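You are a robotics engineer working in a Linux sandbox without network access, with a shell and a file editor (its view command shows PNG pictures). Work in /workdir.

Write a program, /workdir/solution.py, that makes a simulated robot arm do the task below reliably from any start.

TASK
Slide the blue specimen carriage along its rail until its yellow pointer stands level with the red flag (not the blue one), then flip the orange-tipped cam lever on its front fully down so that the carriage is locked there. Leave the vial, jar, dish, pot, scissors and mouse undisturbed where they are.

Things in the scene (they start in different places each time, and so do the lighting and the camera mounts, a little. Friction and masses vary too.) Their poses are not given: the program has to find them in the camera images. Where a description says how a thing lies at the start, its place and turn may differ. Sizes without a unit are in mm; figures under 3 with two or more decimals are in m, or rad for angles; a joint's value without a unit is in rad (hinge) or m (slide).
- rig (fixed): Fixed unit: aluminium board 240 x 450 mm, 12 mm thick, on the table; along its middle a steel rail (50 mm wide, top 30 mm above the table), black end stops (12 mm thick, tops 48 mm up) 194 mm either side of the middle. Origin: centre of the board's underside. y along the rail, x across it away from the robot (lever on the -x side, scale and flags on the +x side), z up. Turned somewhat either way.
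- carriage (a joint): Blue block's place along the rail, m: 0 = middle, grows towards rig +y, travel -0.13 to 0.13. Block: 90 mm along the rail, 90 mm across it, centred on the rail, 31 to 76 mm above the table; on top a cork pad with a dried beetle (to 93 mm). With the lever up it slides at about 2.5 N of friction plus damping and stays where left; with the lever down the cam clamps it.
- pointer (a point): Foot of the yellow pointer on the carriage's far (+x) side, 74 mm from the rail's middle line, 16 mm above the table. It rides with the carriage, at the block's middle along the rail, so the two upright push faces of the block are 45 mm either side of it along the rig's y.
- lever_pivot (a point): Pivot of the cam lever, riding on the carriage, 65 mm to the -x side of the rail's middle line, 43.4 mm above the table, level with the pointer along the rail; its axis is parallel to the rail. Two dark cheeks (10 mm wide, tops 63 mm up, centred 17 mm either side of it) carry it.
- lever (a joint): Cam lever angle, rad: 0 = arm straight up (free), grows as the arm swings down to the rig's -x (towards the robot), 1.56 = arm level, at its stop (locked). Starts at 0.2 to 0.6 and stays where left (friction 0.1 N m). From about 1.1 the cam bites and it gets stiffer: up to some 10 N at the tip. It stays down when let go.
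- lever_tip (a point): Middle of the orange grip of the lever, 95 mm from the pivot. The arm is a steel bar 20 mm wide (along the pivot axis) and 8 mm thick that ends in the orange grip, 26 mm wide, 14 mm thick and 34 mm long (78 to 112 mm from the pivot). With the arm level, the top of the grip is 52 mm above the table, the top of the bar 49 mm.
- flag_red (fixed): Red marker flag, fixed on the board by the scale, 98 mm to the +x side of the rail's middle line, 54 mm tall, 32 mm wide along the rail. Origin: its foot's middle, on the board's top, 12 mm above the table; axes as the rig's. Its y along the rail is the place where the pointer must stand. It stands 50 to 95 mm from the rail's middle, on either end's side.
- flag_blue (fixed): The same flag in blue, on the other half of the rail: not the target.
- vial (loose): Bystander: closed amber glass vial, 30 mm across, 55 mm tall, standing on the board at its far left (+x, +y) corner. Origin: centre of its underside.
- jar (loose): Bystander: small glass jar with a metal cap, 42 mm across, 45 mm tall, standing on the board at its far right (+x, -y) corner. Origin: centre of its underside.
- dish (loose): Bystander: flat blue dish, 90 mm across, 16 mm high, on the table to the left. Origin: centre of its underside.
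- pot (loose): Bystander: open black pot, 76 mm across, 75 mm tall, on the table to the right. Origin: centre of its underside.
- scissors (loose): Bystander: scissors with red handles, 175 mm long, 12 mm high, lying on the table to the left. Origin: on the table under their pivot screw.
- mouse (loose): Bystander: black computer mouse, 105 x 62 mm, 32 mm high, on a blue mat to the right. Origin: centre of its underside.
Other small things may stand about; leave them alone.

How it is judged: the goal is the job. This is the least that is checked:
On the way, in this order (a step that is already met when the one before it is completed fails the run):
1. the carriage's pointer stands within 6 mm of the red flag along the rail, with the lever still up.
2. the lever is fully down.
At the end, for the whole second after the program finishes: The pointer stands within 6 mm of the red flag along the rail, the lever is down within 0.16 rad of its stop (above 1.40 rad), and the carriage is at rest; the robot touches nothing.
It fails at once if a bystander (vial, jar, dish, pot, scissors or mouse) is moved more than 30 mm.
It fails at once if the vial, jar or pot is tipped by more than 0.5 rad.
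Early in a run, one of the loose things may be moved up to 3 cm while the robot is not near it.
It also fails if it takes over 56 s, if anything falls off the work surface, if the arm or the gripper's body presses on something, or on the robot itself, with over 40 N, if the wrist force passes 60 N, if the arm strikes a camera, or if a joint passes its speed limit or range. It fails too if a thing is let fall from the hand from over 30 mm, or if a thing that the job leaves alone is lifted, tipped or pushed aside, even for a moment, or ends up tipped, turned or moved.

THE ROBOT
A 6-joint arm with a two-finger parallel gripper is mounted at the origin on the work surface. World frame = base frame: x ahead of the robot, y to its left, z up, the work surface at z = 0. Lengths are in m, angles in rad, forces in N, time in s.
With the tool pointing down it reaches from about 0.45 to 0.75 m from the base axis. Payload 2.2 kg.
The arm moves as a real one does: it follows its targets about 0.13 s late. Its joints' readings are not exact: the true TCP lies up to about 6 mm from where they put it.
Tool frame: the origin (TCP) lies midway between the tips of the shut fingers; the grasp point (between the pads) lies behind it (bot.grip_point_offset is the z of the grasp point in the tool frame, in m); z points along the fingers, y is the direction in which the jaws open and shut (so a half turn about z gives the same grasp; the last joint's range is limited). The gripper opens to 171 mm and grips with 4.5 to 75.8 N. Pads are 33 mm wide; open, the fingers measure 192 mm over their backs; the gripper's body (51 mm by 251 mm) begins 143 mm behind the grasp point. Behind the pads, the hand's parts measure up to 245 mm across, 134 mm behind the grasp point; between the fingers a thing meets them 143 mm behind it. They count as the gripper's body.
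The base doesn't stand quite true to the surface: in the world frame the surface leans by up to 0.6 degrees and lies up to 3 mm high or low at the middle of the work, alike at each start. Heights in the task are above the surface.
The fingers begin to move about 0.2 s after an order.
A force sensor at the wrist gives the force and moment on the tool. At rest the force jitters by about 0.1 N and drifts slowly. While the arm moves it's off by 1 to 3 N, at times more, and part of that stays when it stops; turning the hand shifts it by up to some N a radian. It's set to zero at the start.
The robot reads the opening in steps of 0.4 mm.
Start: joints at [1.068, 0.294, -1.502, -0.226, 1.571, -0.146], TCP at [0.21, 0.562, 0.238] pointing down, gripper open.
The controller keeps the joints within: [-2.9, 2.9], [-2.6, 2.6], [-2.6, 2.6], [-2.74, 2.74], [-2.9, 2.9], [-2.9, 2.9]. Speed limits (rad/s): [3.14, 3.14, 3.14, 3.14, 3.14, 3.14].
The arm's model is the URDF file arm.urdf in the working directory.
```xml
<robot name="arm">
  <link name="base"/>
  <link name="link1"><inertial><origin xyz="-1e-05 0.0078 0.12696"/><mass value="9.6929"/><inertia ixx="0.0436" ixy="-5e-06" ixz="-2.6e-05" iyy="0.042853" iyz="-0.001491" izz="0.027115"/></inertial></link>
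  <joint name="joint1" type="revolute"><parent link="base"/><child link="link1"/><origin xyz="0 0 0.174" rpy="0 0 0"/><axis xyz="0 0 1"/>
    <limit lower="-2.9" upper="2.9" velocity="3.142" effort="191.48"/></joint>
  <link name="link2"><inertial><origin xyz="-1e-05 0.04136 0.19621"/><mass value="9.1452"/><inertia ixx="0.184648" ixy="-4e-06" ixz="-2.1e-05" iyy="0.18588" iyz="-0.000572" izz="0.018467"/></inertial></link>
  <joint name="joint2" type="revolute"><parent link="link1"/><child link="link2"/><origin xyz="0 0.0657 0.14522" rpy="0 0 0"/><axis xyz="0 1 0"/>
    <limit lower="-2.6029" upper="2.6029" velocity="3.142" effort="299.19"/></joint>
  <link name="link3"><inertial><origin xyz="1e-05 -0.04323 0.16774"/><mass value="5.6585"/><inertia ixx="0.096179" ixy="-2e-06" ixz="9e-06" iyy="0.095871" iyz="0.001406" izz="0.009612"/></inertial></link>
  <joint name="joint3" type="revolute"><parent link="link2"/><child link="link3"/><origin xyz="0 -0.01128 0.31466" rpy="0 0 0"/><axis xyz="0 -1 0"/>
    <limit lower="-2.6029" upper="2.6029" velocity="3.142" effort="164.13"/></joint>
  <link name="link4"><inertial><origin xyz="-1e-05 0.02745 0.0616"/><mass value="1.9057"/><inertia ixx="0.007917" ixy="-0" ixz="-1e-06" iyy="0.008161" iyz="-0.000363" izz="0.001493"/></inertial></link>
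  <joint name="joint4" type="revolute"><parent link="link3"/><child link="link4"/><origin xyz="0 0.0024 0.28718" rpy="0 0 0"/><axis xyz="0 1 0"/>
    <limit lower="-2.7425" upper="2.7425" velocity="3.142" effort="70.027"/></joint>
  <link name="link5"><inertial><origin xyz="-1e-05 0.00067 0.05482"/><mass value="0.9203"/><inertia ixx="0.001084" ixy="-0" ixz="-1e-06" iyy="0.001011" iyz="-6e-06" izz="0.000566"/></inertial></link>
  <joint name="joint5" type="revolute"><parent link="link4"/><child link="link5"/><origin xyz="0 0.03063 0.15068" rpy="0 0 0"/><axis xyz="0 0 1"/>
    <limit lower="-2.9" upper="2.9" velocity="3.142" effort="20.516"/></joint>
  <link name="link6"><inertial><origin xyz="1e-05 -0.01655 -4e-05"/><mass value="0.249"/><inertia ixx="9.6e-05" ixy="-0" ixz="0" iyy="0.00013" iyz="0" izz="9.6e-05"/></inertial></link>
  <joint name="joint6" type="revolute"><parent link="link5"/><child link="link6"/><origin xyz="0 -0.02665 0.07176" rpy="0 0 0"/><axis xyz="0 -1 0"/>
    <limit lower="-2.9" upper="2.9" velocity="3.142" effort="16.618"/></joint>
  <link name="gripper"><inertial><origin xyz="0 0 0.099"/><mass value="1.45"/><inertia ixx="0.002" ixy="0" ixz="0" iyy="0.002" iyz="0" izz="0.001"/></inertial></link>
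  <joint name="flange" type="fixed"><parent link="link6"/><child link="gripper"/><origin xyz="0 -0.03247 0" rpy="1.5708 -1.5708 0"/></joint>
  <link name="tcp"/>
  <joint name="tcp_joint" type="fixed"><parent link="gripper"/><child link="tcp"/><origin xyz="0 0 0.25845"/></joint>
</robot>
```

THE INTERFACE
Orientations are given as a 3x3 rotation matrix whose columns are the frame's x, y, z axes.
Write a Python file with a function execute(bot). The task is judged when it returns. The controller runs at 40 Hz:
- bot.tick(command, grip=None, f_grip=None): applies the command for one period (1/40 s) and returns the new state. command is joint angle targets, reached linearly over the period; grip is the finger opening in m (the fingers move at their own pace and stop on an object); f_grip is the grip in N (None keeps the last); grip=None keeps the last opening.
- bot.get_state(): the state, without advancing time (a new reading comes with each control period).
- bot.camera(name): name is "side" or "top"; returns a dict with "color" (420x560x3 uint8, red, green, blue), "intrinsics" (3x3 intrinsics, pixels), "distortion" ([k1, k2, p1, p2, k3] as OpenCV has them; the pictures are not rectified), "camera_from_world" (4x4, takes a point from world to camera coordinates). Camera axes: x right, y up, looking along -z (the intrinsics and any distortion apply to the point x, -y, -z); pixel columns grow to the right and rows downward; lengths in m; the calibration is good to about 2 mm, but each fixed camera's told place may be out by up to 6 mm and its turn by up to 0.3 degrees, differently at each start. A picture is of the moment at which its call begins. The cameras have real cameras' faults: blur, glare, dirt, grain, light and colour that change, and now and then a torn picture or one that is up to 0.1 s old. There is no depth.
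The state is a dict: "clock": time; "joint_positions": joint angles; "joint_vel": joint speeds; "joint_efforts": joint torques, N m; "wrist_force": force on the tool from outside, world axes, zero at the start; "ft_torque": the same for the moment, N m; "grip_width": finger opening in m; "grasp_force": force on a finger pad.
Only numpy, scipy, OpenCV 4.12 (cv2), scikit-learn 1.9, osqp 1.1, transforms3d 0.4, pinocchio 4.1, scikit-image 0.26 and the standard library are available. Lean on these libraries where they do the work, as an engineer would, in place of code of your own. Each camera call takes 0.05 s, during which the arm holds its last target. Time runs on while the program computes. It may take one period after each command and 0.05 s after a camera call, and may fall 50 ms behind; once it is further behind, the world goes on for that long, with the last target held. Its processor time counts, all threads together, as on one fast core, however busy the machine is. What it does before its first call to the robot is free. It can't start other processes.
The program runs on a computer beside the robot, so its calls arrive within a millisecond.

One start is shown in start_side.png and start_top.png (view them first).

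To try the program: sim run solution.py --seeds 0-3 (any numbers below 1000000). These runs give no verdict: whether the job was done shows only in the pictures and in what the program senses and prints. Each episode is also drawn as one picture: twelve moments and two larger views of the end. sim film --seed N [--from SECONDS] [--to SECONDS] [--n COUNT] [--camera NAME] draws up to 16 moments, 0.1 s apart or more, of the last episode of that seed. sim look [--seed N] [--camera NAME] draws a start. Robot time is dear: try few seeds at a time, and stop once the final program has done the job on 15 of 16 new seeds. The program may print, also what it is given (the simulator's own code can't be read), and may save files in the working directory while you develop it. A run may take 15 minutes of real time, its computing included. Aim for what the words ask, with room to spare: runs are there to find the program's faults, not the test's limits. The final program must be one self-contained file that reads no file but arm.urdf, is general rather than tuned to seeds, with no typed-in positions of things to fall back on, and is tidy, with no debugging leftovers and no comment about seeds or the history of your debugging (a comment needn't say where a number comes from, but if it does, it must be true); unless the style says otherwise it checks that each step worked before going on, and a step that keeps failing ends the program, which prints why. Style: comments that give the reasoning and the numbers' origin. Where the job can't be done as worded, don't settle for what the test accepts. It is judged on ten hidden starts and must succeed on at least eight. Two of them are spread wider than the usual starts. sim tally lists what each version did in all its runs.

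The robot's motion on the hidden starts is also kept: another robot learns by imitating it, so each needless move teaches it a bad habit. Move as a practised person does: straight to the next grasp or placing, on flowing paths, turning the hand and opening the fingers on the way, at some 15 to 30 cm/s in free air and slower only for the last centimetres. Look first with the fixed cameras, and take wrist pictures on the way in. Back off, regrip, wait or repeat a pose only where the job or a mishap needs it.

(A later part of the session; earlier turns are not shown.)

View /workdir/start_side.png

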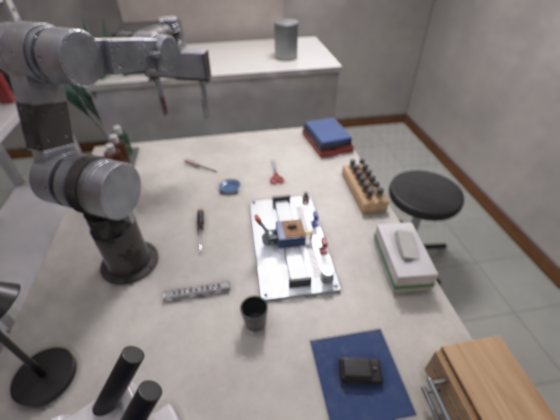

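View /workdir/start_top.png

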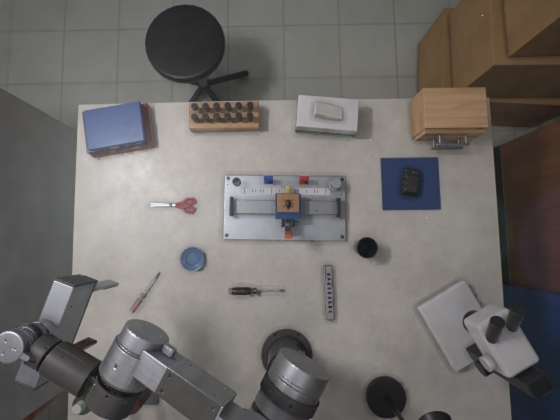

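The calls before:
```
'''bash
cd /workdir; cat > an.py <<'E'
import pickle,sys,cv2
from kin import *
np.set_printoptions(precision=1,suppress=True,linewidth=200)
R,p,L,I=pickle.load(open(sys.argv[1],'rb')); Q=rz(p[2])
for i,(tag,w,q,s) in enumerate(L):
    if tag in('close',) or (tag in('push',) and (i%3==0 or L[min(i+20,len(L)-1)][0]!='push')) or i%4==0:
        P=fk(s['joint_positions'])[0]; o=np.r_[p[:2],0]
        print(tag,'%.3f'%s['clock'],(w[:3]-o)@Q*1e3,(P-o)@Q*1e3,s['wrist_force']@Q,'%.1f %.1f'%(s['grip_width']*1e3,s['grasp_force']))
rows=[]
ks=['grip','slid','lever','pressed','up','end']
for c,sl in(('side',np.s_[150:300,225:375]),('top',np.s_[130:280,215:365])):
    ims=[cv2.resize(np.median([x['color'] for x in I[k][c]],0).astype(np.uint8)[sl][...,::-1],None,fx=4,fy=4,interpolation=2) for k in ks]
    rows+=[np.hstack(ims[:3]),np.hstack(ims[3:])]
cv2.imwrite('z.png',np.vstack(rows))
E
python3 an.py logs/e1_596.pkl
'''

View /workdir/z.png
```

```text
go 0.758 [-494.   471.1  232.6] [-494.   471.1  232.6] [ 0.1 -0.1 -0. ] 171.4 0.0
go 0.858 [-493.8  470.9  232.6] [-493.8  471.4  231.7] [0.8 0.1 0.9] 171.4 0.0
go 0.958 [-491.   468.3  232.4] [-494.6  469.   228.5] [-0.4 -0.4 -1. ] 170.6 0.0
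go 1.058 [-481.8  459.5  231.8] [-491.9  468.   230.6] [-1.1  0.5  0.9] 160.6 0.0
go 1.158 [-465.7  444.1  230.8] [-483.5  460.8  231.3] [-1.5  0.6  0.6] 148.3 0.0
go 1.258 [-445.9  425.3  229.5] [-468.7  446.6  230.4] [-1.  -0.3 -0.5] 135.7 0.0
go 1.358 [-425.7  406.   228.1] [-449.6  428.8  229.7] [-0.5 -0.6 -1.3] 130.7 0.0
go 1.458 [-405.5  386.7  226.8] [-429.5  409.8  228.9] [ 0.5  0.4 -1.2] 130.0 0.0
go 1.558 [-385.2  367.4  225.5] [-409.2  390.5  227.9] [-0.3  0.6 -0.6] 130.0 0.0
go 1.658 [-365.   348.1  224.1] [-389.   371.3  226.7] [-0.5 -0.7 -0.5] 130.0 0.0
go 1.758 [-344.7  328.8  222.8] [-368.8  352.   225.4] [ 0.9 -1.2 -0.4] 130.0 0.0
go 1.858 [-324.5  309.5  221.4] [-348.5  332.7  224.2] [ 0.1 -0.4 -0.5] 130.0 0.0
go 1.958 [-304.3  290.2  220.1] [-328.3  313.4  223. ] [-0.8 -0.5  0.3] 130.0 0.0
go 2.058 [-284.   270.9  218.8] [-308.1  294.2  221.7] [ 0.4 -1.  -0.9] 130.0 0.0
go 2.158 [-263.8  251.6  217.4] [-287.9  274.9  220.4] [-0.1 -0.1  0. ] 130.0 0.0
go 2.258 [-243.5  232.3  216.1] [-267.6  255.6  219.1] [-0.2 -0.4  0.1] 130.0 0.0
go 2.358 [-223.3  213.   214.8] [-247.4  236.3  217.8] [-0.2  0.1 -0.3] 130.0 0.0
go 2.458 [-203.1  193.7  213.4] [-227.1  217.1  217.2] [-0.7 -0.9 -0.2] 130.0 0.0
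go 2.558 [-182.8  174.4  212.1] [-207.5  197.5  215.1] [-0.3 -0.4  0.3] 130.0 0.0
go 2.658 [-162.6  155.1  210.7] [-187.4  178.1  213.6] [-1.2 -0.3 -0.6] 130.0 0.0
go 2.758 [-142.4  135.8  209.4] [-167.1  158.9  212.3] [-0.4  0.8 -1.3] 130.0 0.0
go 2.858 [-122.1  116.5  208.1] [-147.   139.6  210.9] [-0.8 -0.2 -0.5] 130.0 0.0
go 2.958 [-101.9   97.2  206.7] [-126.8  120.3  209.5] [-0.6 -0.9  0.1] 130.0 0.0
go 3.058 [-81.6  77.9 205.4] [-106.6  101.   208. ] [-0.8 -1.   0.3] 130.0 0.0
go 3.158 [-61.4  58.6 204.1] [-86.4  81.7 206.6] [-0.1 -0.9  0.6] 130.0 0.0
go 3.258 [-41.2  39.3 202.7] [-65.7  62.6 205.4] [-0.7 -1.1 -0.7] 130.0 0.0
go 3.358 [-22.2  21.2 200.2] [-45.5  43.3 204. ] [-0.4 -0.8  0.5] 130.0 0.0
go 3.458 [ -8.3   7.9 193.1] [-26.1  24.9 201.7] [ 0.4 -0.8  1.1] 130.0 0.0
go 3.558 [ -1.5   1.5 179.3] [-11.2  10.3 195.3] [ 1.1 -0.9  0.8] 130.0 0.0
go 3.658 [ -0.    0.  160.6] [ -2.5   2.2 183.1] [ 0.2 -1.9  0.2] 130.0 0.0
go 3.758 [  0.   -0.  140.7] [  0.7  -0.3 166.1] [-0.5 -0.6  1. ] 130.0 0.0
go 3.858 [  0.   -0.  120.8] [  0.5  -0.6 145.9] [-0.4 -0.9  0.8] 130.0 0.0
go 3.958 [  0.   -0.  102.4] [  0.5  -0.5 126. ] [-0.2 -0.3 -0.1] 130.0 0.0
go 4.058 [ 0.  -0.  87.3] [  0.3  -0.6 107. ] [ 0.6 -0.4 -1.2] 130.0 0.0
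go 4.158 [ 0.  -0.  75.5] [-0.1 -0.6 90.8] [-1.6 -0.6 -0.4] 130.0 0.0
go 4.258 [ 0.  -0.  65.5] [ 0.1 -0.6 78.4] [ 0.4 -0.4 -0.3] 130.0 0.0
go 4.358 [ 0.  -0.  57.1] [ 0.5 -0.6 68.3] [-0.7 -0.7 -0.2] 130.0 0.0
go 4.458 [ 0. -0. 52.] [ 0.4 -0.6 59.5] [-0.7 -0.   0. ] 130.0 0.0
go 4.558 [ 0.  -0.  50.2] [-0.2 -0.6 53.1] [-0.4 -0.3 -0.5] 130.0 0.0
go 4.658 [ 0. -0. 50.] [ 0.1 -0.6 50.8] [-0.4 -0.5 -0.1] 130.0 0.0
settle 4.758 [ 0. -0. 50.] [ 0.7 -0.5 50.9] [-0.1 -0.5  0.1] 130.0 0.0
settle 4.858 [ 0. -0. 50.] [ 0.7 -0.3 51. ] [ 0.1 -0.4 -0. ] 130.0 0.0
settle 4.958 [ 0. -0. 50.] [ 0.4 -0.2 50.7] [-0.4 -0.6 -0.2] 130.0 0.0
settle 5.058 [ 0. -0. 50.] [ 0.2 -0.1 50.4] [-0.3 -0.3 -0.1] 130.0 0.0
close 5.108 [ 0. -0. 50.] [ 0.2 -0.1 50.3] [-0.1 -0.6 -0.1] 130.0 0.0
close 5.133 [ 0. -0. 50.] [ 0.2 -0.  50.3] [-0.3 -0.5 -0. ] 130.0 0.0
close 5.158 [ 0. -0. 50.] [ 0.1 -0.  50.2] [-0.4 -0.5  0.1] 130.0 0.0
close 5.183 [ 0. -0. 50.] [ 0.1 -0.1 50.2] [-0.2 -0.5 -0.1] 130.0 0.0
close 5.208 [ 0. -0. 50.] [ 0.1 -0.  50.2] [-0.3 -0.6  0.2] 130.0 0.0
close 5.233 [ 0. -0. 50.] [ 0.1 -0.  50.1] [-0.2 -0.4  0.1] 130.0 0.0
close 5.258 [ 0. -0. 50.] [ 0.1 -0.  50.1] [-0.1 -0.5  0. ] 130.0 0.0
close 5.283 [ 0. -0. 50.] [ 0.1 -0.  50.1] [-0.3 -0.6  0.3] 130.0 0.0
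close 5.308 [ 0. -0. 50.] [ 0.1 -0.  50.1] [-0.3 -0.3  0.1] 129.2 0.0
close 5.333 [ 0. -0. 50.] [ 0.  -0.  50.1] [-0.2 -0.5  0. ] 127.1 0.0
close 5.358 [ 0. -0. 50.] [ 0.  -0.  50.1] [-0.2 -0.5  0.1] 124.9 0.0
close 5.383 [ 0. -0. 50.] [ 0.  -0.  50.1] [-0.3 -0.6 -0. ] 122.0 0.0
close 5.408 [ 0. -0. 50.] [ 0. -0. 50.] [-0.3 -0.3  0.2] 119.2 0.0
close 5.433 [ 0. -0. 50.] [ 0.  0. 50.] [-0.3 -0.4  0.2] 116.3 0.0
close 5.458 [ 0. -0. 50.] [ 0. -0. 50.] [-0.2 -0.4  0. ] 113.0 0.0
close 5.483 [ 0. -0. 50.] [ 0. -0. 50.] [-0.4 -0.2  0.1] 110.2 0.0
close 5.508 [ 0. -0. 50.] [ 0. -0. 50.] [-0.4 -0.6  0.2] 106.9 0.0
close 5.533 [ 0. -0. 50.] [ 0.  -0.2 50. ] [-0.7  2.5 -0.2] 103.7 3.3
close 5.558 [ 0. -0. 50.] [ 0.  -1.3 49.9] [-0.3 -6.1 -0.3] 100.4 0.8
close 5.583 [ 0. -0. 50.] [ 0.1 -1.8 49.9] [-1.1 -5.6  1. ] 97.6 0.4
close 5.608 [ 0. -0. 50.] [ 0.1 -2.1 49.9] [-0.5 -6.8 -0.2] 94.3 0.7
close 5.633 [ 0. -0. 50.] [ 0.1 -2.  49.9] [-0.6 -6.6  0.8] 91.1 0.8
close 5.658 [ 0. -0. 50.] [ 0.1 -1.1 50. ] [ 0.2 -0.1 -0.8] 90.0 9.3
close 5.683 [ 0. -0. 50.] [ 0.1 -1.  50. ] [ 2.1 -3.3 -2. ] 90.0 10.0
close 5.708 [ 0. -0. 50.] [ 0.1 -0.9 50. ] [ 1.4 -0.9 -1.4] 90.0 9.9
close 5.733 [ 0. -0. 50.] [ 0.1 -0.9 50. ] [-0.3 -1.   0.3] 90.0 9.9
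close 5.758 [ 0. -0. 50.] [ 0.1 -0.9 50. ] [-0.2 -1.6  0.3] 90.0 9.9
close 5.783 [ 0. -0. 50.] [ 0.1 -0.9 50. ] [ 0.1 -2.2 -0.2] 90.0 9.9
close 5.808 [ 0. -0. 50.] [ 0.1 -0.9 50. ] [-0.4 -2.1  0.7] 90.0 9.9
close 5.833 [ 0. -0. 50.] [ 0.1 -0.9 50. ] [-0.2 -1.8  0.2] 90.0 9.9
close 5.858 [ 0. -0. 50.] [ 0.1 -0.9 50. ] [-0.4 -2.3  0.5] 90.0 9.9
close 5.883 [ 0. -0. 50.] [ 0.1 -0.9 50. ] [-0.  -2.5  0.2] 90.0 9.9
close 5.908 [ 0. -0. 50.] [ 0.1 -0.9 50. ] [-0.2 -2.2  0.4] 90.0 9.9
close 5.933 [ 0. -0. 50.] [ 0.1 -0.8 50. ] [-0.5 -2.2  0.6] 90.0 9.9
close 5.958 [ 0. -0. 50.] [ 0.1 -0.8 50. ] [-0.3 -2.4  0.4] 90.0 9.9
close 5.983 [ 0. -0. 50.] [ 0.1 -0.9 50. ] [-0.4 -2.6  0.5] 90.0 9.9
close 6.008 [ 0. -0. 50.] [ 0.1 -0.9 50. ] [-0.4 -2.5  0.6] 90.0 9.9
close 6.033 [ 0. -0. 50.] [ 0.1 -0.8 50. ] [-0.5 -2.4  0.6] 90.0 9.9
close 6.058 [ 0. -0. 50.] [ 0.1 -0.8 50. ] [-0.4 -2.9  0.6] 90.0 9.9
close 6.083 [ 0. -0. 50.] [ 0.1 -0.8 50. ] [-0.4 -3.   0.4] 90.0 9.9
close 6.108 [ 0. -0. 50.] [ 0.1 -0.8 50. ] [-0.5 -2.8  0.6] 90.0 9.9
close 6.133 [ 0. -0. 50.] [ 0.1 -0.8 50. ] [-0.6 -3.1  0.8] 90.0 9.9
close 6.158 [ 0. -0. 50.] [ 0.1 -0.8 50. ] [-1.1 -2.9  1.3] 90.0 9.9
close 6.183 [ 0. -0. 50.] [ 0.1 -0.7 50. ] [-1.  -3.2  1.1] 90.0 9.9
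close 6.208 [ 0. -0. 50.] [ 0.1 -0.7 50. ] [-1.1 -3.1  1.5] 90.0 9.9
close 6.233 [ 0. -0. 50.] [ 0.1 -0.6 50. ] [-0.9 -3.2  1.2] 90.0 9.9
close 6.258 [ 0. -0. 50.] [ 0.1 -0.6 50.1] [-0.8 -3.2  1.6] 90.0 9.9
slide 6.658 [ 0. -0. 50.] [ 0.1 -0.5 50. ] [-1.1 -3.3  1.6] 90.0 9.9
slide 6.758 [ 0.  -1.1 50. ] [ 0.1 -0.5 50. ] [-1.  -3.2  1.4] 90.0 9.9
slide 6.858 [ 0.  -5.4 50. ] [ 0.1 -0.4 50. ] [-1.1 -1.6  2.6] 90.0 10.0
slide 6.958 [  0.  -14.1  50. ] [ 0.1 -1.4 49.8] [ 4.2  5.2 -2.3] 90.0 10.0
slide 7.058 [  0.  -25.5  50. ] [ 0.1 -9.4 49.8] [ 2.4  3.7 -0.9] 90.0 10.0
slide 7.158 [ -0.  -37.5  50. ] [  0.1 -20.   49.8] [ 2.2  3.8 -0.3] 90.0 10.0
slide 7.258 [  0.  -49.3  50. ] [  0.1 -32.   49.8] [ 1.9  3.4 -0.7] 90.0 10.0
slide 7.358 [  0.  -59.5  50. ] [  0.  -44.4  49.8] [ 2.2  3.7 -1.3] 90.0 10.0
slide 7.458 [  0.  -65.9  50. ] [ -0.  -55.4  49.7] [ 2.6  2.4 -1.6] 90.0 10.0
slide 7.558 [  0.  -68.2  50. ] [ -0.  -63.2  49.8] [ 2.   1.5 -0.6] 90.0 10.0
slide 7.658 [  0.  -68.4  50. ] [ -0.  -66.8  49.9] [ 1.9  1.5 -0.8] 90.0 10.0
settle2 7.758 [  0.  -68.4  50. ] [ -0.  -67.5  49.9] [ 1.7  1.7 -1.1] 90.0 10.0
settle2 7.858 [  0.  -68.4  50. ] [ -0.  -67.7  49.9] [ 1.5  1.9 -0.9] 90.0 10.1
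settle2 7.958 [  0.  -68.4  50. ] [ -0.  -67.9  50. ] [ 1.8  1.9 -0.9] 90.0 10.1
settle2 8.058 [  0.  -68.4  50. ] [ -0. -68.  50.] [ 1.7  1.9 -0.9] 90.0 10.1
settle2 8.158 [  0.  -68.4  50. ] [ -0.  -68.1  50. ] [ 1.7  2.1 -1. ] 90.0 10.1
open 8.558 [  0.  -68.4  50. ] [ -0.  -68.4  50. ] [ 1.5  1.9 -0.7] 90.0 10.1
open 8.658 [  0.  -68.4  50. ] [ -0.  -68.4  50. ] [ 1.5  1.9 -0.7] 90.0 10.1
open 8.758 [  0.  -68.4  50. ] [ -0.1 -71.1  50.2] [-0.3 -0.9 -0.1] 95.0 0.0
open 8.858 [  0.  -68.4  50. ] [ -0.5 -71.6  49.8] [-0.4 -0.5 -0.1] 106.9 0.0
open 8.958 [  0.  -68.4  50. ] [ -0.4 -71.8  49.9] [-0.3 -0.8 -0.2] 114.1 0.0
open 9.058 [  0.  -68.4  50. ] [ -0.4 -71.6  49.9] [-0.2 -0.4  0.1] 114.8 0.0
open 9.158 [  0.  -68.4  50. ] [ -0.4 -71.7  49.8] [-0.1 -0.7 -0.4] 114.8 0.0
open 9.258 [  0.  -68.4  50. ] [ -0.4 -71.7  49.9] [-0.1 -0.6 -0.1] 114.8 0.0
up 9.358 [  0.  -68.4  50. ] [ -0.5 -71.6  49.8] [-0.2 -0.5 -0.2] 114.8 0.0
up 9.458 [  0.  -68.4  50.8] [ -0.4 -71.7  49.9] [-0.2 -0.5  0.2] 114.8 0.0
up 9.558 [  0.  -68.4  54.9] [ -0.6 -71.1  50.3] [-0.  -1.  -0.2] 114.8 0.0
up 9.658 [  0.  -68.4  64.5] [ -2.  -70.1  52.6] [-0.1 -0.5 -1.1] 114.8 0.0
up 9.758 [  0.  -68.4  78.2] [ -1.6 -69.7  61.5] [-0.8 -0.8 -1.4] 114.8 0.0
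up 9.858 [  0.  -68.4  93.1] [ -0.4 -69.8  75.5] [-0.  -0.5 -0.7] 114.8 0.0
up 9.958 [  0.  -68.4 107.8] [ -0.1 -69.7  90.6] [-0.3 -1.2  0. ] 114.8 0.0
up 10.058 [  0.  -68.4 120.1] [  0.2 -69.8 105.7] [-0.4 -0.6  0.9] 114.8 0.0
up 10.158 [  0.  -68.4 127.4] [  0.8 -69.8 119. ] [-0.6 -0.4  0.8] 114.8 0.0
up 10.258 [  0.  -68.4 129.8] [  1.2 -69.6 127.8] [-0.4 -1.1  1.2] 114.8 0.0
up 10.358 [  0.  -68.4 130. ] [  0.5 -69.2 130.1] [-0.1 -0.7  0.4] 114.8 0.0
shut 10.458 [  0.  -68.4 130. ] [ -0.7 -68.9 129.2] [-0.5 -0.7 -0.5] 114.8 0.0
shut 10.558 [  0.  -68.4 130. ] [ -0.4 -68.7 129.5] [-0.3 -0.6 -0. ] 114.8 0.0
shut 10.658 [  0.  -68.4 130. ] [ -0.2 -68.6 129.7] [-0.3 -0.5 -0.2] 109.8 0.0
shut 10.758 [  0.  -68.4 130. ] [ -0.2 -68.5 129.8] [-0.4 -0.5 -0.2] 98.3 0.0
shut 10.858 [  0.  -68.4 130. ] [ -0.1 -68.5 129.9] [-0.5 -0.6 -0. ] 85.7 0.0
shut 10.958 [  0.  -68.4 130. ] [ -0.1 -68.5 129.9] [-0.2 -0.8 -0.2] 72.7 0.0
shut 11.058 [  0.  -68.4 130. ] [ -0.  -68.4 129.9] [-0.3 -0.8 -0.2] 60.1 0.0
shut 11.158 [  0.  -68.4 130. ] [ -0.  -68.4 129.9] [-0.4 -0.7 -0.1] 47.5 0.0
shut 11.258 [  0.  -68.4 130. ] [ -0.  -68.4 130. ] [-0.3 -0.7 -0.1] 34.9 0.0
shut 11.358 [  0.  -68.4 130. ] [ -0.  -68.4 130. ] [-0.4 -0.9 -0.1] 22.0 0.0
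shut 11.458 [  0.  -68.4 130. ] [ -0.  -68.4 130. ] [-0.4 -0.7 -0.1] 9.4 0.0
shut 11.558 [  0.  -68.4 130. ] [ -0.  -68.4 130. ] [-0.3 -0.7 -0.1] 1.4 0.0
shut 11.658 [  0.  -68.4 130. ] [ -0.  -68.4 129.9] [-0.5 -0.7  0.1] 0.4 0.0
shut 11.758 [  0.  -68.4 130. ] [ -0.  -68.4 129.9] [-0.3 -0.7 -0.1] 0.4 0.0
shut 11.858 [  0.  -68.4 130. ] [ -0.  -68.4 129.9] [-0.2 -0.8 -0. ] 0.4 0.0
shut 11.958 [  0.  -68.4 130. ] [ -0.  -68.4 129.9] [-0.3 -0.7 -0.1] 0.4 0.0
shut 12.058 [  0.  -68.4 130. ] [ -0.  -68.4 129.9] [-0.3 -0.9 -0.2] 0.4 0.0
shut 12.158 [  0.  -68.4 130. ] [ -0.  -68.4 129.9] [-0.3 -0.8 -0.2] 0.4 0.0
shut 12.258 [  0.  -68.4 130. ] [ -0.  -68.4 129.9] [-0.2 -0.9  0. ] 0.4 0.0
shut 12.358 [  0.  -68.4 130. ] [ -0.  -68.4 129.9] [-0.3 -0.7 -0.1] 0.4 0.0
tolever 12.458 [ -0.  -68.4 130. ] [ -0.  -68.4 129.9] [ 0.1 -0.7 -0.2] 0.4 0.0
tolever 12.558 [ -0.3 -68.4 130. ] [ -0.1 -68.4 129.9] [-0.3 -0.8 -0. ] 0.4 0.0
tolever 12.658 [ -1.6 -68.4 130.2] [ -0.5 -68.4 129.8] [-0.2 -0.9  0.2] 0.4 0.0
tolever 12.758 [ -4.8 -68.4 130.5] [ -2.  -68.2 129.5] [-0.2 -0.8  0.2] 0.4 0.0
tolever 12.858 [ -9.3 -68.4 130.9] [ -4.9 -68.1 129.7] [-0.6 -0.2  0.2] 0.4 0.0
tolever 12.958 [-14.3 -68.4 131.4] [ -8.8 -68.1 130.4] [ 0.2 -0.6  0.1] 0.4 0.0
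tolever 13.058 [-19.3 -68.4 131.9] [-13.4 -68.2 131.5] [-0.  -0.5 -0.2] 0.4 0.0
tolever 13.158 [-24.3 -68.4 132.4] [-17.8 -68.2 132.7] [-0.  -0.6  0.4] 0.4 0.0
tolever 13.258 [-29.2 -68.4 132.9] [-22.9 -68.2 133.1] [-0.6  0.4  0.3] 0.4 0.0
tolever 13.358 [-34.2 -68.4 133.4] [-27.9 -68.2 133.5] [-0.2 -0.5 -0.3] 0.4 0.0
tolever 13.458 [-39.2 -68.4 133.9] [-32.9 -68.2 133.9] [-0.3 -0.8  0.3] 0.4 0.0
tolever 13.558 [-44.2 -68.4 134.4] [-37.9 -68.2 134.4] [-0.4 -0.4  0. ] 0.4 0.0
tolever 13.658 [-49.1 -68.4 134.9] [-42.9 -68.2 134.8] [ 0.1 -0.3  0. ] 0.4 0.0
tolever 13.758 [-54.1 -68.4 135.4] [-47.8 -68.2 135.3] [-0.1 -0.8 -0.4] 0.4 0.0
tolever 13.858 [-59.1 -68.4 135.9] [-52.8 -68.2 135.7] [-0.  -0.9 -0.4] 0.4 0.0
tolever 13.958 [-64.1 -68.4 136.4] [-57.8 -68.2 136.2] [-0.4 -0.   0.2] 0.4 0.0
tolever 14.058 [-69.  -68.4 136.9] [-62.7 -68.2 136.6] [-0.1 -0.6  0.2] 0.4 0.0
tolever 14.158 [-74.  -68.4 137.4] [-67.7 -68.2 137.1] [ 0.6 -0.5  0.7] 0.4 0.0
tolever 14.258 [-78.3 -68.4 137.8] [-72.5 -68.2 137.5] [-0.3 -0.4 -0.1] 0.4 0.0
tolever 14.358 [-81.1 -68.4 138.1] [-76.8 -68.2 137.8] [-0.2 -0.7  0. ] 0.4 0.0
tolever 14.458 [-82.2 -68.4 138.2] [-79.8 -68.2 138. ] [-0.3 -0.3 -0.2] 0.4 0.0
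tolever 14.558 [-82.3 -68.4 138.2] [-81.5 -68.3 138. ] [-0.3 -0.4 -0.2] 0.4 0.0
s 14.658 [-82.3 -68.4 138.2] [-82.1 -68.3 138.2] [-0.1 -0.   0.2] 0.4 0.0
s 14.758 [-82.3 -68.4 138.2] [-82.2 -68.3 138.3] [-0.1 -0.4 -0.1] 0.4 0.0
s 14.858 [-82.3 -68.4 138.2] [-82.3 -68.4 138.3] [-0.4 -0.3 -0.1] 0.4 0.0
push 15.233 [-82.3 -68.4 138.2] [-82.3 -68.4 138.2] [-0.3 -0.3 -0. ] 0.4 0.0
push 15.258 [-82.3 -68.4 138.2] [-82.3 -68.4 138.2] [-0.4 -0.2  0. ] 0.4 0.0
push 15.308 [-82.6 -68.4 138. ] [-82.3 -68.4 138.2] [-0.2 -0.3 -0. ] 0.4 0.0
push 15.358 [-83.8 -68.4 137.3] [-82.3 -68.4 138.2] [-0.4 -0.3  0.1] 0.4 0.0
push 15.383 [-84.8 -68.4 136.7] [-82.3 -68.4 138.2] [-0.2 -0.1  0.2] 0.4 0.0
push 15.458 [-89.1 -68.4 134. ] [-83.2 -68.4 137.2] [ 0.2 -0.4  0.8] 0.4 0.0
push 15.533 [-94.2 -68.4 130.8] [-86.7 -68.3 134.8] [-0.2 -0.6  0. ] 0.4 0.0
push 15.558 [-95.9 -68.4 129.8] [-88.3 -68.1 133.9] [-0.6 -0.5  0.3] 0.4 0.0
push 15.608 [-99.4 -68.4 128. ] [-91.7 -68.  132. ] [-0.4 -0.5  0.3] 0.4 0.0
push 15.658 [-103.1  -68.4  126.3] [-95.1 -67.9 130.1] [-0.1 -0.2 -0.1] 0.4 0.0
push 15.683 [-104.9  -68.4  125.6] [-96.9 -67.9 129.2] [ 0.1 -0.2  0.3] 0.4 0.0
push 15.758 [-110.4  -68.4  123.3] [-102.2  -67.9  126.8] [-0.5  0.2  0.3] 0.4 0.0
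push 15.833 [-115.8  -68.4  120.6] [-107.3  -67.9  124.6] [ 0.8 -0.1 -0.1] 0.4 0.5
push 15.858 [-117.6  -68.4  119.7] [-108.8  -67.9  124. ] [ 1.1 -0.3  0.3] 0.4 0.5
push 15.908 [-121.   -68.4  117.6] [-112.1  -67.9  122.5] [1.2 0.3 0.2] 0.4 0.5
push 15.958 [-124.4  -68.4  115.5] [-115.6  -67.9  120.8] [ 1.6 -0.2  0.5] 0.4 0.5
push 15.983 [-126.   -68.4  114.3] [-117.3  -67.9  119.9] [ 1.2 -0.7  0.2] 0.4 0.5
push 16.058 [-130.8  -68.4  110.7] [-122.4  -67.9  116.8] [ 0.9 -0.2  0.3] 0.4 0.5
push 16.133 [-135.3  -68.4  106.8] [-127.3  -67.9  113.5] [ 0.5 -0.4 -0.3] 0.4 0.5
push 16.158 [-136.8  -68.4  105.4] [-128.8  -67.9  112.3] [ 0.7 -0.5 -0.2] 0.4 0.5
push 16.208 [-139.6  -68.4  102.6] [-131.9  -67.9  109.8] [ 1.4 -0.5 -0.1] 0.4 0.5
push 16.258 [-142.3  -68.4   99.7] [-134.8  -67.9  107.2] [ 0.9 -0.5 -0.2] 0.4 0.5
push 16.283 [-143.6  -68.4   98.2] [-136.3  -67.9  105.9] [ 1.3 -0.4  0.2] 0.4 0.4
push 16.358 [-147.4  -68.4   93.5] [-140.4  -67.9  101.6] [ 1.2 -0.4  0.6] 0.4 0.4
push 16.433 [-151.   -68.4   88.9] [-144.3  -67.9   97.2] [ 0.9 -0.2  0.2] 0.4 0.4
push 16.458 [-152.   -68.4   87.6] [-145.5  -67.9   95.6] [ 0.8 -0.5  0.1] 0.4 0.4
push 16.508 [-153.6  -68.4   85.4] [-148.   -67.9   92.6] [ 1.1 -0.8  0.5] 0.4 0.4
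push 16.558 [-154.6  -68.4   84. ] [-150.4  -67.9   89.6] [ 0.7 -0.8  0.4] 0.4 0.4
push 16.583 [-154.9  -68.4   83.5] [-151.6  -67.9   88.3] [ 0.4 -0.4  0.1] 0.4 0.4
push 16.658 [-155.5  -68.4   82.5] [-153.5  -68.    85.4] [ 1.4 -0.   1.4] 0.4 1.3
push 16.733 [-156.1  -68.4   81.6] [-154.3  -68.    84. ] [ 0.4 -0.2  3.3] 0.4 1.7
push 16.758 [-156.3  -68.4   81.3] [-154.5  -68.    83.7] [ 0.1 -0.3  3.6] 0.4 1.8
push 16.808 [-156.7  -68.4   80.6] [-154.8  -68.    83. ] [0.3 0.  4.1] 0.4 2.0
push 16.858 [-157.1  -68.4   80. ] [-155.2  -68.    82.3] [0.2 0.1 4.4] 0.4 2.1
push 16.883 [-157.3  -68.4   79.7] [-155.4  -68.    81.9] [0.4 0.2 4.7] 0.4 2.2
push 16.958 [-157.9  -68.4   78.7] [-156.   -68.    80.9] [1.  0.8 4.8] 0.4 2.4
push 17.033 [-158.5  -68.4   77.7] [-156.5  -68.    79.9] [2.  0.8 4.2] 0.4 2.6
push 17.058 [-158.6  -68.4   77.4] [-156.6  -68.    79.6] [2.  1.1 4.7] 0.4 2.6
push 17.108 [-159.   -68.4   76.7] [-156.9  -68.    79. ] [2.2 1.4 4.7] 0.4 2.8
push 17.158 [-159.4  -68.4   76.1] [-157.2  -68.1   78.4] [2.4 1.3 4.9] 0.4 2.9
push 17.183 [-159.5  -68.4   75.7] [-157.4  -68.1   78.1] [2.5 1.2 4.6] 0.4 2.9
push 17.258 [-160.1  -68.4   74.7] [-157.8  -68.1   77.2] [3.7 1.8 4.7] 0.4 3.1
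push 17.333 [-160.6  -68.4   73.7] [-158.2  -68.1   76.3] [4.2 2.1 4.9] 0.4 3.2
push 17.358 [-160.8  -68.4   73.4] [-158.4  -68.1   76. ] [4.4 2.2 5.1] 0.4 3.3
push 17.408 [-161.1  -68.4   72.7] [-158.7  -68.1   75.3] [4.7 2.3 4.7] 0.4 3.4
push 17.458 [-161.4  -68.4   72.1] [-158.9  -68.1   74.7] [5.  2.  4.7] 0.4 3.5
push 17.483 [-161.6  -68.4   71.7] [-159.1  -68.1   74.3] [5.1 2.  4.8] 0.4 3.5
push 17.558 [-162.1  -68.4   70.7] [-159.4  -68.1   73.4] [5.3 2.1 5.5] 0.4 3.7
push 17.633 [-162.5  -68.4   69.7] [-159.8  -68.1   72.5] [5.3 1.7 5.7] 0.4 3.8
push 17.658 [-162.7  -68.4   69.4] [-159.9  -68.1   72.1] [5.3 1.8 5.7] 0.4 3.8
push 17.708 [-163.   -68.4   68.7] [-160.1  -68.1   71.5] [5.7 1.6 5.8] 0.4 3.9
push 17.758 [-163.3  -68.4   68. ] [-160.3  -68.1   70.9] [5.6 2.  5.9] 0.4 4.0
push 17.783 [-163.4  -68.4   67.6] [-160.5  -68.1   70.5] [5.2 2.  6.1] 0.4 4.0
push 17.858 [-163.9  -68.4   66.6] [-160.8  -68.1   69.6] [5.4 2.1 6.5] 0.4 4.1
push 17.933 [-164.3  -68.4   65.6] [-161.1  -68.1   68.6] [5.6 1.9 6.5] 0.4 4.2
push 17.958 [-164.4  -68.4   65.2] [-161.2  -68.1   68.3] [5.7 1.9 6.4] 0.4 4.3
push 18.008 [-164.7  -68.4   64.5] [-161.4  -68.1   67.6] [5.9 1.9 6.7] 0.4 4.3
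push 18.058 [-165.   -68.4   63.8] [-161.6  -68.1   67. ] [6.1 2.  6.8] 0.4 4.4
push 18.083 [-165.1  -68.4   63.5] [-161.7  -68.1   66.7] [6.3 2.2 7. ] 0.4 4.4
push 18.158 [-165.5  -68.4   62.4] [-162.   -68.1   65.7] [6.7 2.1 7. ] 0.4 4.5
push 18.233 [-165.9  -68.4   61.3] [-162.2  -68.1   64.7] [6.8 2.3 7.3] 0.4 4.6
push 18.258 [-166.   -68.4   61. ] [-162.3  -68.1   64.3] [6.9 2.5 7.6] 0.4 4.6
push 18.308 [-166.2  -68.4   60.3] [-162.5  -68.1   63.7] [6.8 2.5 7.5] 0.4 4.6
push 18.358 [-166.4  -68.4   59.6] [-162.7  -68.1   63. ] [6.7 2.3 7.5] 0.4 4.7
push 18.383 [-166.5  -68.4   59.2] [-162.7  -68.1   62.7] [7.1 2.2 7.5] 0.4 4.7
push 18.458 [-166.8  -68.4   58.1] [-162.9  -68.2   61.6] [6.9 2.4 7.5] 0.4 4.8
push 18.508 [-167.   -68.4   57.4] [-163.1  -68.2   61. ] [7.  2.5 7. ] 0.4 4.8
push 18.533 [-167.   -68.4   57. ] [-163.2  -68.2   60.6] [6.9 2.3 7. ] 0.4 4.8
push 18.558 [-167.1  -68.4   56.6] [-163.2  -68.2   60.2] [6.9 2.4 7.2] 0.4 4.8
push 18.583 [-167.2  -68.4   56.3] [-163.3  -68.1   59.9] [6.8 2.4 7.3] 0.4 4.8
push 18.608 [-167.2  -68.4   55.9] [-163.3  -68.2   59.5] [6.8 2.2 7.2] 0.4 4.9
push 18.633 [-167.3  -68.4   55.5] [-163.4  -68.2   59.2] [7.  2.3 7.2] 0.4 4.9
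push 18.658 [-167.4  -68.4   55.2] [-163.5  -68.2   58.8] [7.1 2.1 7.5] 0.4 4.9
push 18.683 [-167.4  -68.4   54.8] [-163.5  -68.2   58.4] [7.3 2.1 7.4] 0.4 4.9
push 18.708 [-167.5  -68.4   54.4] [-163.6  -68.2   58.1] [7.  2.3 7.6] 0.4 4.9
push 18.733 [-167.5  -68.4   54. ] [-163.7  -68.2   57.7] [7.1 2.3 7.4] 0.4 4.9
push 18.758 [-167.5  -68.4   53.7] [-163.7  -68.2   57.3] [6.7 2.3 7.5] 0.4 4.9
push 18.783 [-167.6  -68.4   53.3] [-163.8  -68.2   57. ] [7.1 2.5 7.5] 0.4 4.9
push 18.808 [-167.6  -68.4   52.9] [-163.8  -68.2   56.6] [7.  2.3 7.6] 0.4 4.9
push 18.833 [-167.7  -68.4   52.6] [-163.9  -68.2   56.2] [7.1 2.3 7.6] 0.4 4.9
push 18.858 [-167.7  -68.4   52.2] [-163.9  -68.2   55.9] [7.  2.5 7.6] 0.4 4.9
push 18.883 [-167.8  -68.4   51.8] [-164.   -68.2   55.5] [7.  2.3 7.7] 0.4 5.2
push 18.908 [-167.8  -68.4   51.4] [-163.9  -68.2   55.2] [ 5.8  2.5 12.6] 0.4 7.2
push 18.933 [-167.8  -68.4   51.1] [-163.9  -68.2   55.1] [ 3.8  2.5 16.1] 0.4 8.0
push 18.958 [-167.9  -68.4   50.7] [-163.9  -68.2   54.9] [ 2.5  2.9 19.2] 0.4 9.2
push 18.983 [-167.9  -68.4   50.3] [-163.9  -68.2   54.7] [ 1.   3.1 22.6] 0.4 10.7
pressed 19.058 [-167.9  -68.4   50.3] [-163.9  -68.2   54.2] [-2.5  3.1 31.3] 0.4 13.8
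pressed 19.158 [-167.9  -68.4   50.3] [-163.9  -68.2   54.1] [-4.8  3.3 36.3] 0.4 15.7
pressed 19.258 [-167.9  -68.4   50.3] [-163.8  -68.3   54. ] [-4.6  3.1 35.5] 0.4 15.2
pressed 19.358 [-167.9  -68.4   50.3] [-163.8  -68.2   54. ] [-4.6  3.2 35.8] 0.4 15.4
up2 19.758 [-167.9  -68.4   50.3] [-163.8  -68.3   54. ] [-4.6  3.2 36.1] 0.4 15.4
up2 19.858 [-167.9  -68.4   51.1] [-163.8  -68.3   54. ] [-4.6  3.1 35.9] 0.4 15.4
up2 19.958 [-167.9  -68.4   55.2] [-163.9  -68.2   54.1] [-1.3  3.3 31.4] 0.4 14.3
up2 20.058 [-167.9  -68.4   64.8] [-164.8  -68.5   55.7] [8.2 1.2 2.6] 0.4 2.9
up2 20.158 [-167.9  -68.4   78.5] [-172.8  -69.3   60.2] [-1.7 -0.4 -2.6] 0.4 0.0
up2 20.258 [-167.9  -68.4   93.4] [-172.1  -69.3   73. ] [ 0.2 -0.3 -0.1] 0.4 0.0
up2 20.358 [-167.9  -68.4  108.4] [-170.7  -69.4   88.3] [-0.3 -0.8 -0.3] 0.4 0.0
up2 20.458 [-167.9  -68.4  123.4] [-170.8  -69.4  103.3] [-0.6 -0.   0.3] 0.4 0.0
up2 20.558 [-167.9  -68.4  138.4] [-170.7  -69.4  118.2] [-0.3 -0.2 -0.1] 0.4 0.0
up2 20.658 [-167.9  -68.4  152.7] [-170.7  -69.4  133.2] [-0.3  0.1  0.4] 0.4 0.0
up2 20.758 [-167.9  -68.4  163.5] [-170.3  -69.4  147.6] [-0.3  0.2  0.8] 0.4 0.0
up2 20.858 [-167.9  -68.4  169. ] [-169.7  -69.5  159.3] [-0.3 -1.1  0.5] 0.4 0.0
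up2 20.958 [-167.9  -68.4  170.3] [-169.3  -69.4  166.1] [ 0.  -0.8  0.8] 0.4 0.0
up2 21.058 [-167.9  -68.4  170.3] [-169.1  -69.1  168.5] [-0.3  0.2  0.3] 0.4 0.0
e 21.158 [-167.9  -68.4  170.3] [-169.2  -68.9  168.9] [-0.5 -0.1 -0.4] 0.4 0.0
e 21.258 [-167.9  -68.4  170.3] [-168.9  -68.8  169.3] [-0.6 -0.1 -0.1] 0.4 0.0
home 21.658 [-167.9  -68.4  170.3] [-168.   -68.6  170.2] [-0.3 -0.4 -0. ] 0.4 0.0
home 21.758 [-168.1  -68.2  170.3] [-168.   -68.5  170.2] [-0.2 -0.2 -0.1] 0.4 0.0
home 21.858 [-170.2  -64.6  170.8] [-168.   -68.2  170.4] [ 0.1 -1.1 -0.2] 0.4 0.0
home 21.958 [-177.2  -53.   172.1] [-169.6  -65.2  170.9] [ 1.  -2.7  0.1] 0.4 0.0
home 22.058 [-189.5  -32.7  174.4] [-176.3  -54.8  171.6] [ 1.9 -2.6 -0.2] 0.4 0.0
home 22.158 [-204.6   -7.7  177.3] [-187.4  -36.   174. ] [ 0.  -2.3  0.6] 0.4 0.0
home 22.258 [-220.    17.8  180.3] [-201.5  -12.1  177.4] [ 0.3 -1.9  0. ] 0.4 0.0
home 22.358 [-235.5   43.4  183.2] [-216.8   13.4  180.8] [ 0.3 -0.2  0.2] 0.4 0.0
home 22.458 [-250.9   68.9  186.2] [-232.2   38.9  183.9] [-0.3 -1.   0.2] 0.4 0.0
home 22.558 [-266.4   94.5  189.1] [-247.7   64.4  186.9] [ 0.3 -0.8 -0.2] 0.4 0.0
home 22.658 [-281.8  120.   192.1] [-263.2   89.9  189.9] [-0.1 -1.  -0.1] 0.4 0.0
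home 22.758 [-297.2  145.6  195. ] [-278.7  115.4  192.9] [-1.  -1.2  0.2] 0.4 0.0
home 22.858 [-312.7  171.1  198. ] [-294.1  140.8  195.9] [-0.7 -0.3 -0.1] 0.4 0.0
home 22.958 [-328.1  196.7  200.9] [-309.6  166.3  198.8] [-1.6 -0.  -1.2] 0.4 0.0
home 23.058 [-343.6  222.2  203.9] [-325.6  191.4  201.5] [-0.4 -0.5 -0.5] 0.4 0.0
home 23.158 [-359.   247.8  206.8] [-341.1  216.7  204.5] [ 0.2 -0.5  0.8] 0.4 0.0
home 23.258 [-374.4  273.3  209.8] [-356.5  242.2  207.5] [ 0.1 -0.6 -0.8] 0.4 0.0
home 23.358 [-389.9  298.9  212.7] [-372.   267.6  210.3] [0.1 0.5 0.4] 0.4 0.0
home 23.458 [-405.3  324.4  215.7] [-387.6  293.   213.2] [ 0.  -0.1  0.7] 0.4 0.0
home 23.558 [-420.8  350.   218.6] [-403.2  318.5  216.1] [ 1.  -0.2  0. ] 0.4 0.0
home 23.658 [-436.2  375.5  221.6] [-418.7  344.   218.9] [ 0.6 -0.2 -0.3] 0.4 0.0
home 23.758 [-451.7  401.1  224.5] [-434.2  369.4  221.7] [0.2 0.5 0.3] 0.4 0.0
home 23.858 [-467.   426.4  227.5] [-449.7  394.8  224.4] [ 0.7 -0.3  0.5] 0.4 0.0
home 23.958 [-480.7  449.1  230.1] [-464.9  420.   227.2] [-0.7 -0.9 -0. ] 0.4 0.0
home 24.058 [-489.8  464.1  231.8] [-478.9  442.7  229.4] [-0.5  0.3  0.3] 0.4 0.0
home 24.158 [-493.4  470.2  232.5] [-489.2  458.9  230.5] [-0.8  1.2 -0.1] 0.4 0.0
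home 24.258 [-494.   471.1  232.6] [-493.7  466.9  231.2] [-0.7  0.4 -0.3] 0.4 0.0
e 24.358 [-494.   471.1  232.6] [-494.1  469.6  232.2] [-0.2 -0.2  0.1] 0.4 0.0
e 24.458 [-494.   471.1  232.6] [-493.8  470.3  233. ] [ 0.3 -0.3  0.3] 0.4 0.0
e 24.558 [-494.   471.1  232.6] [-493.8  470.6  233.1] [ 0.3 -0.4  0.2] 0.4 0.0
```

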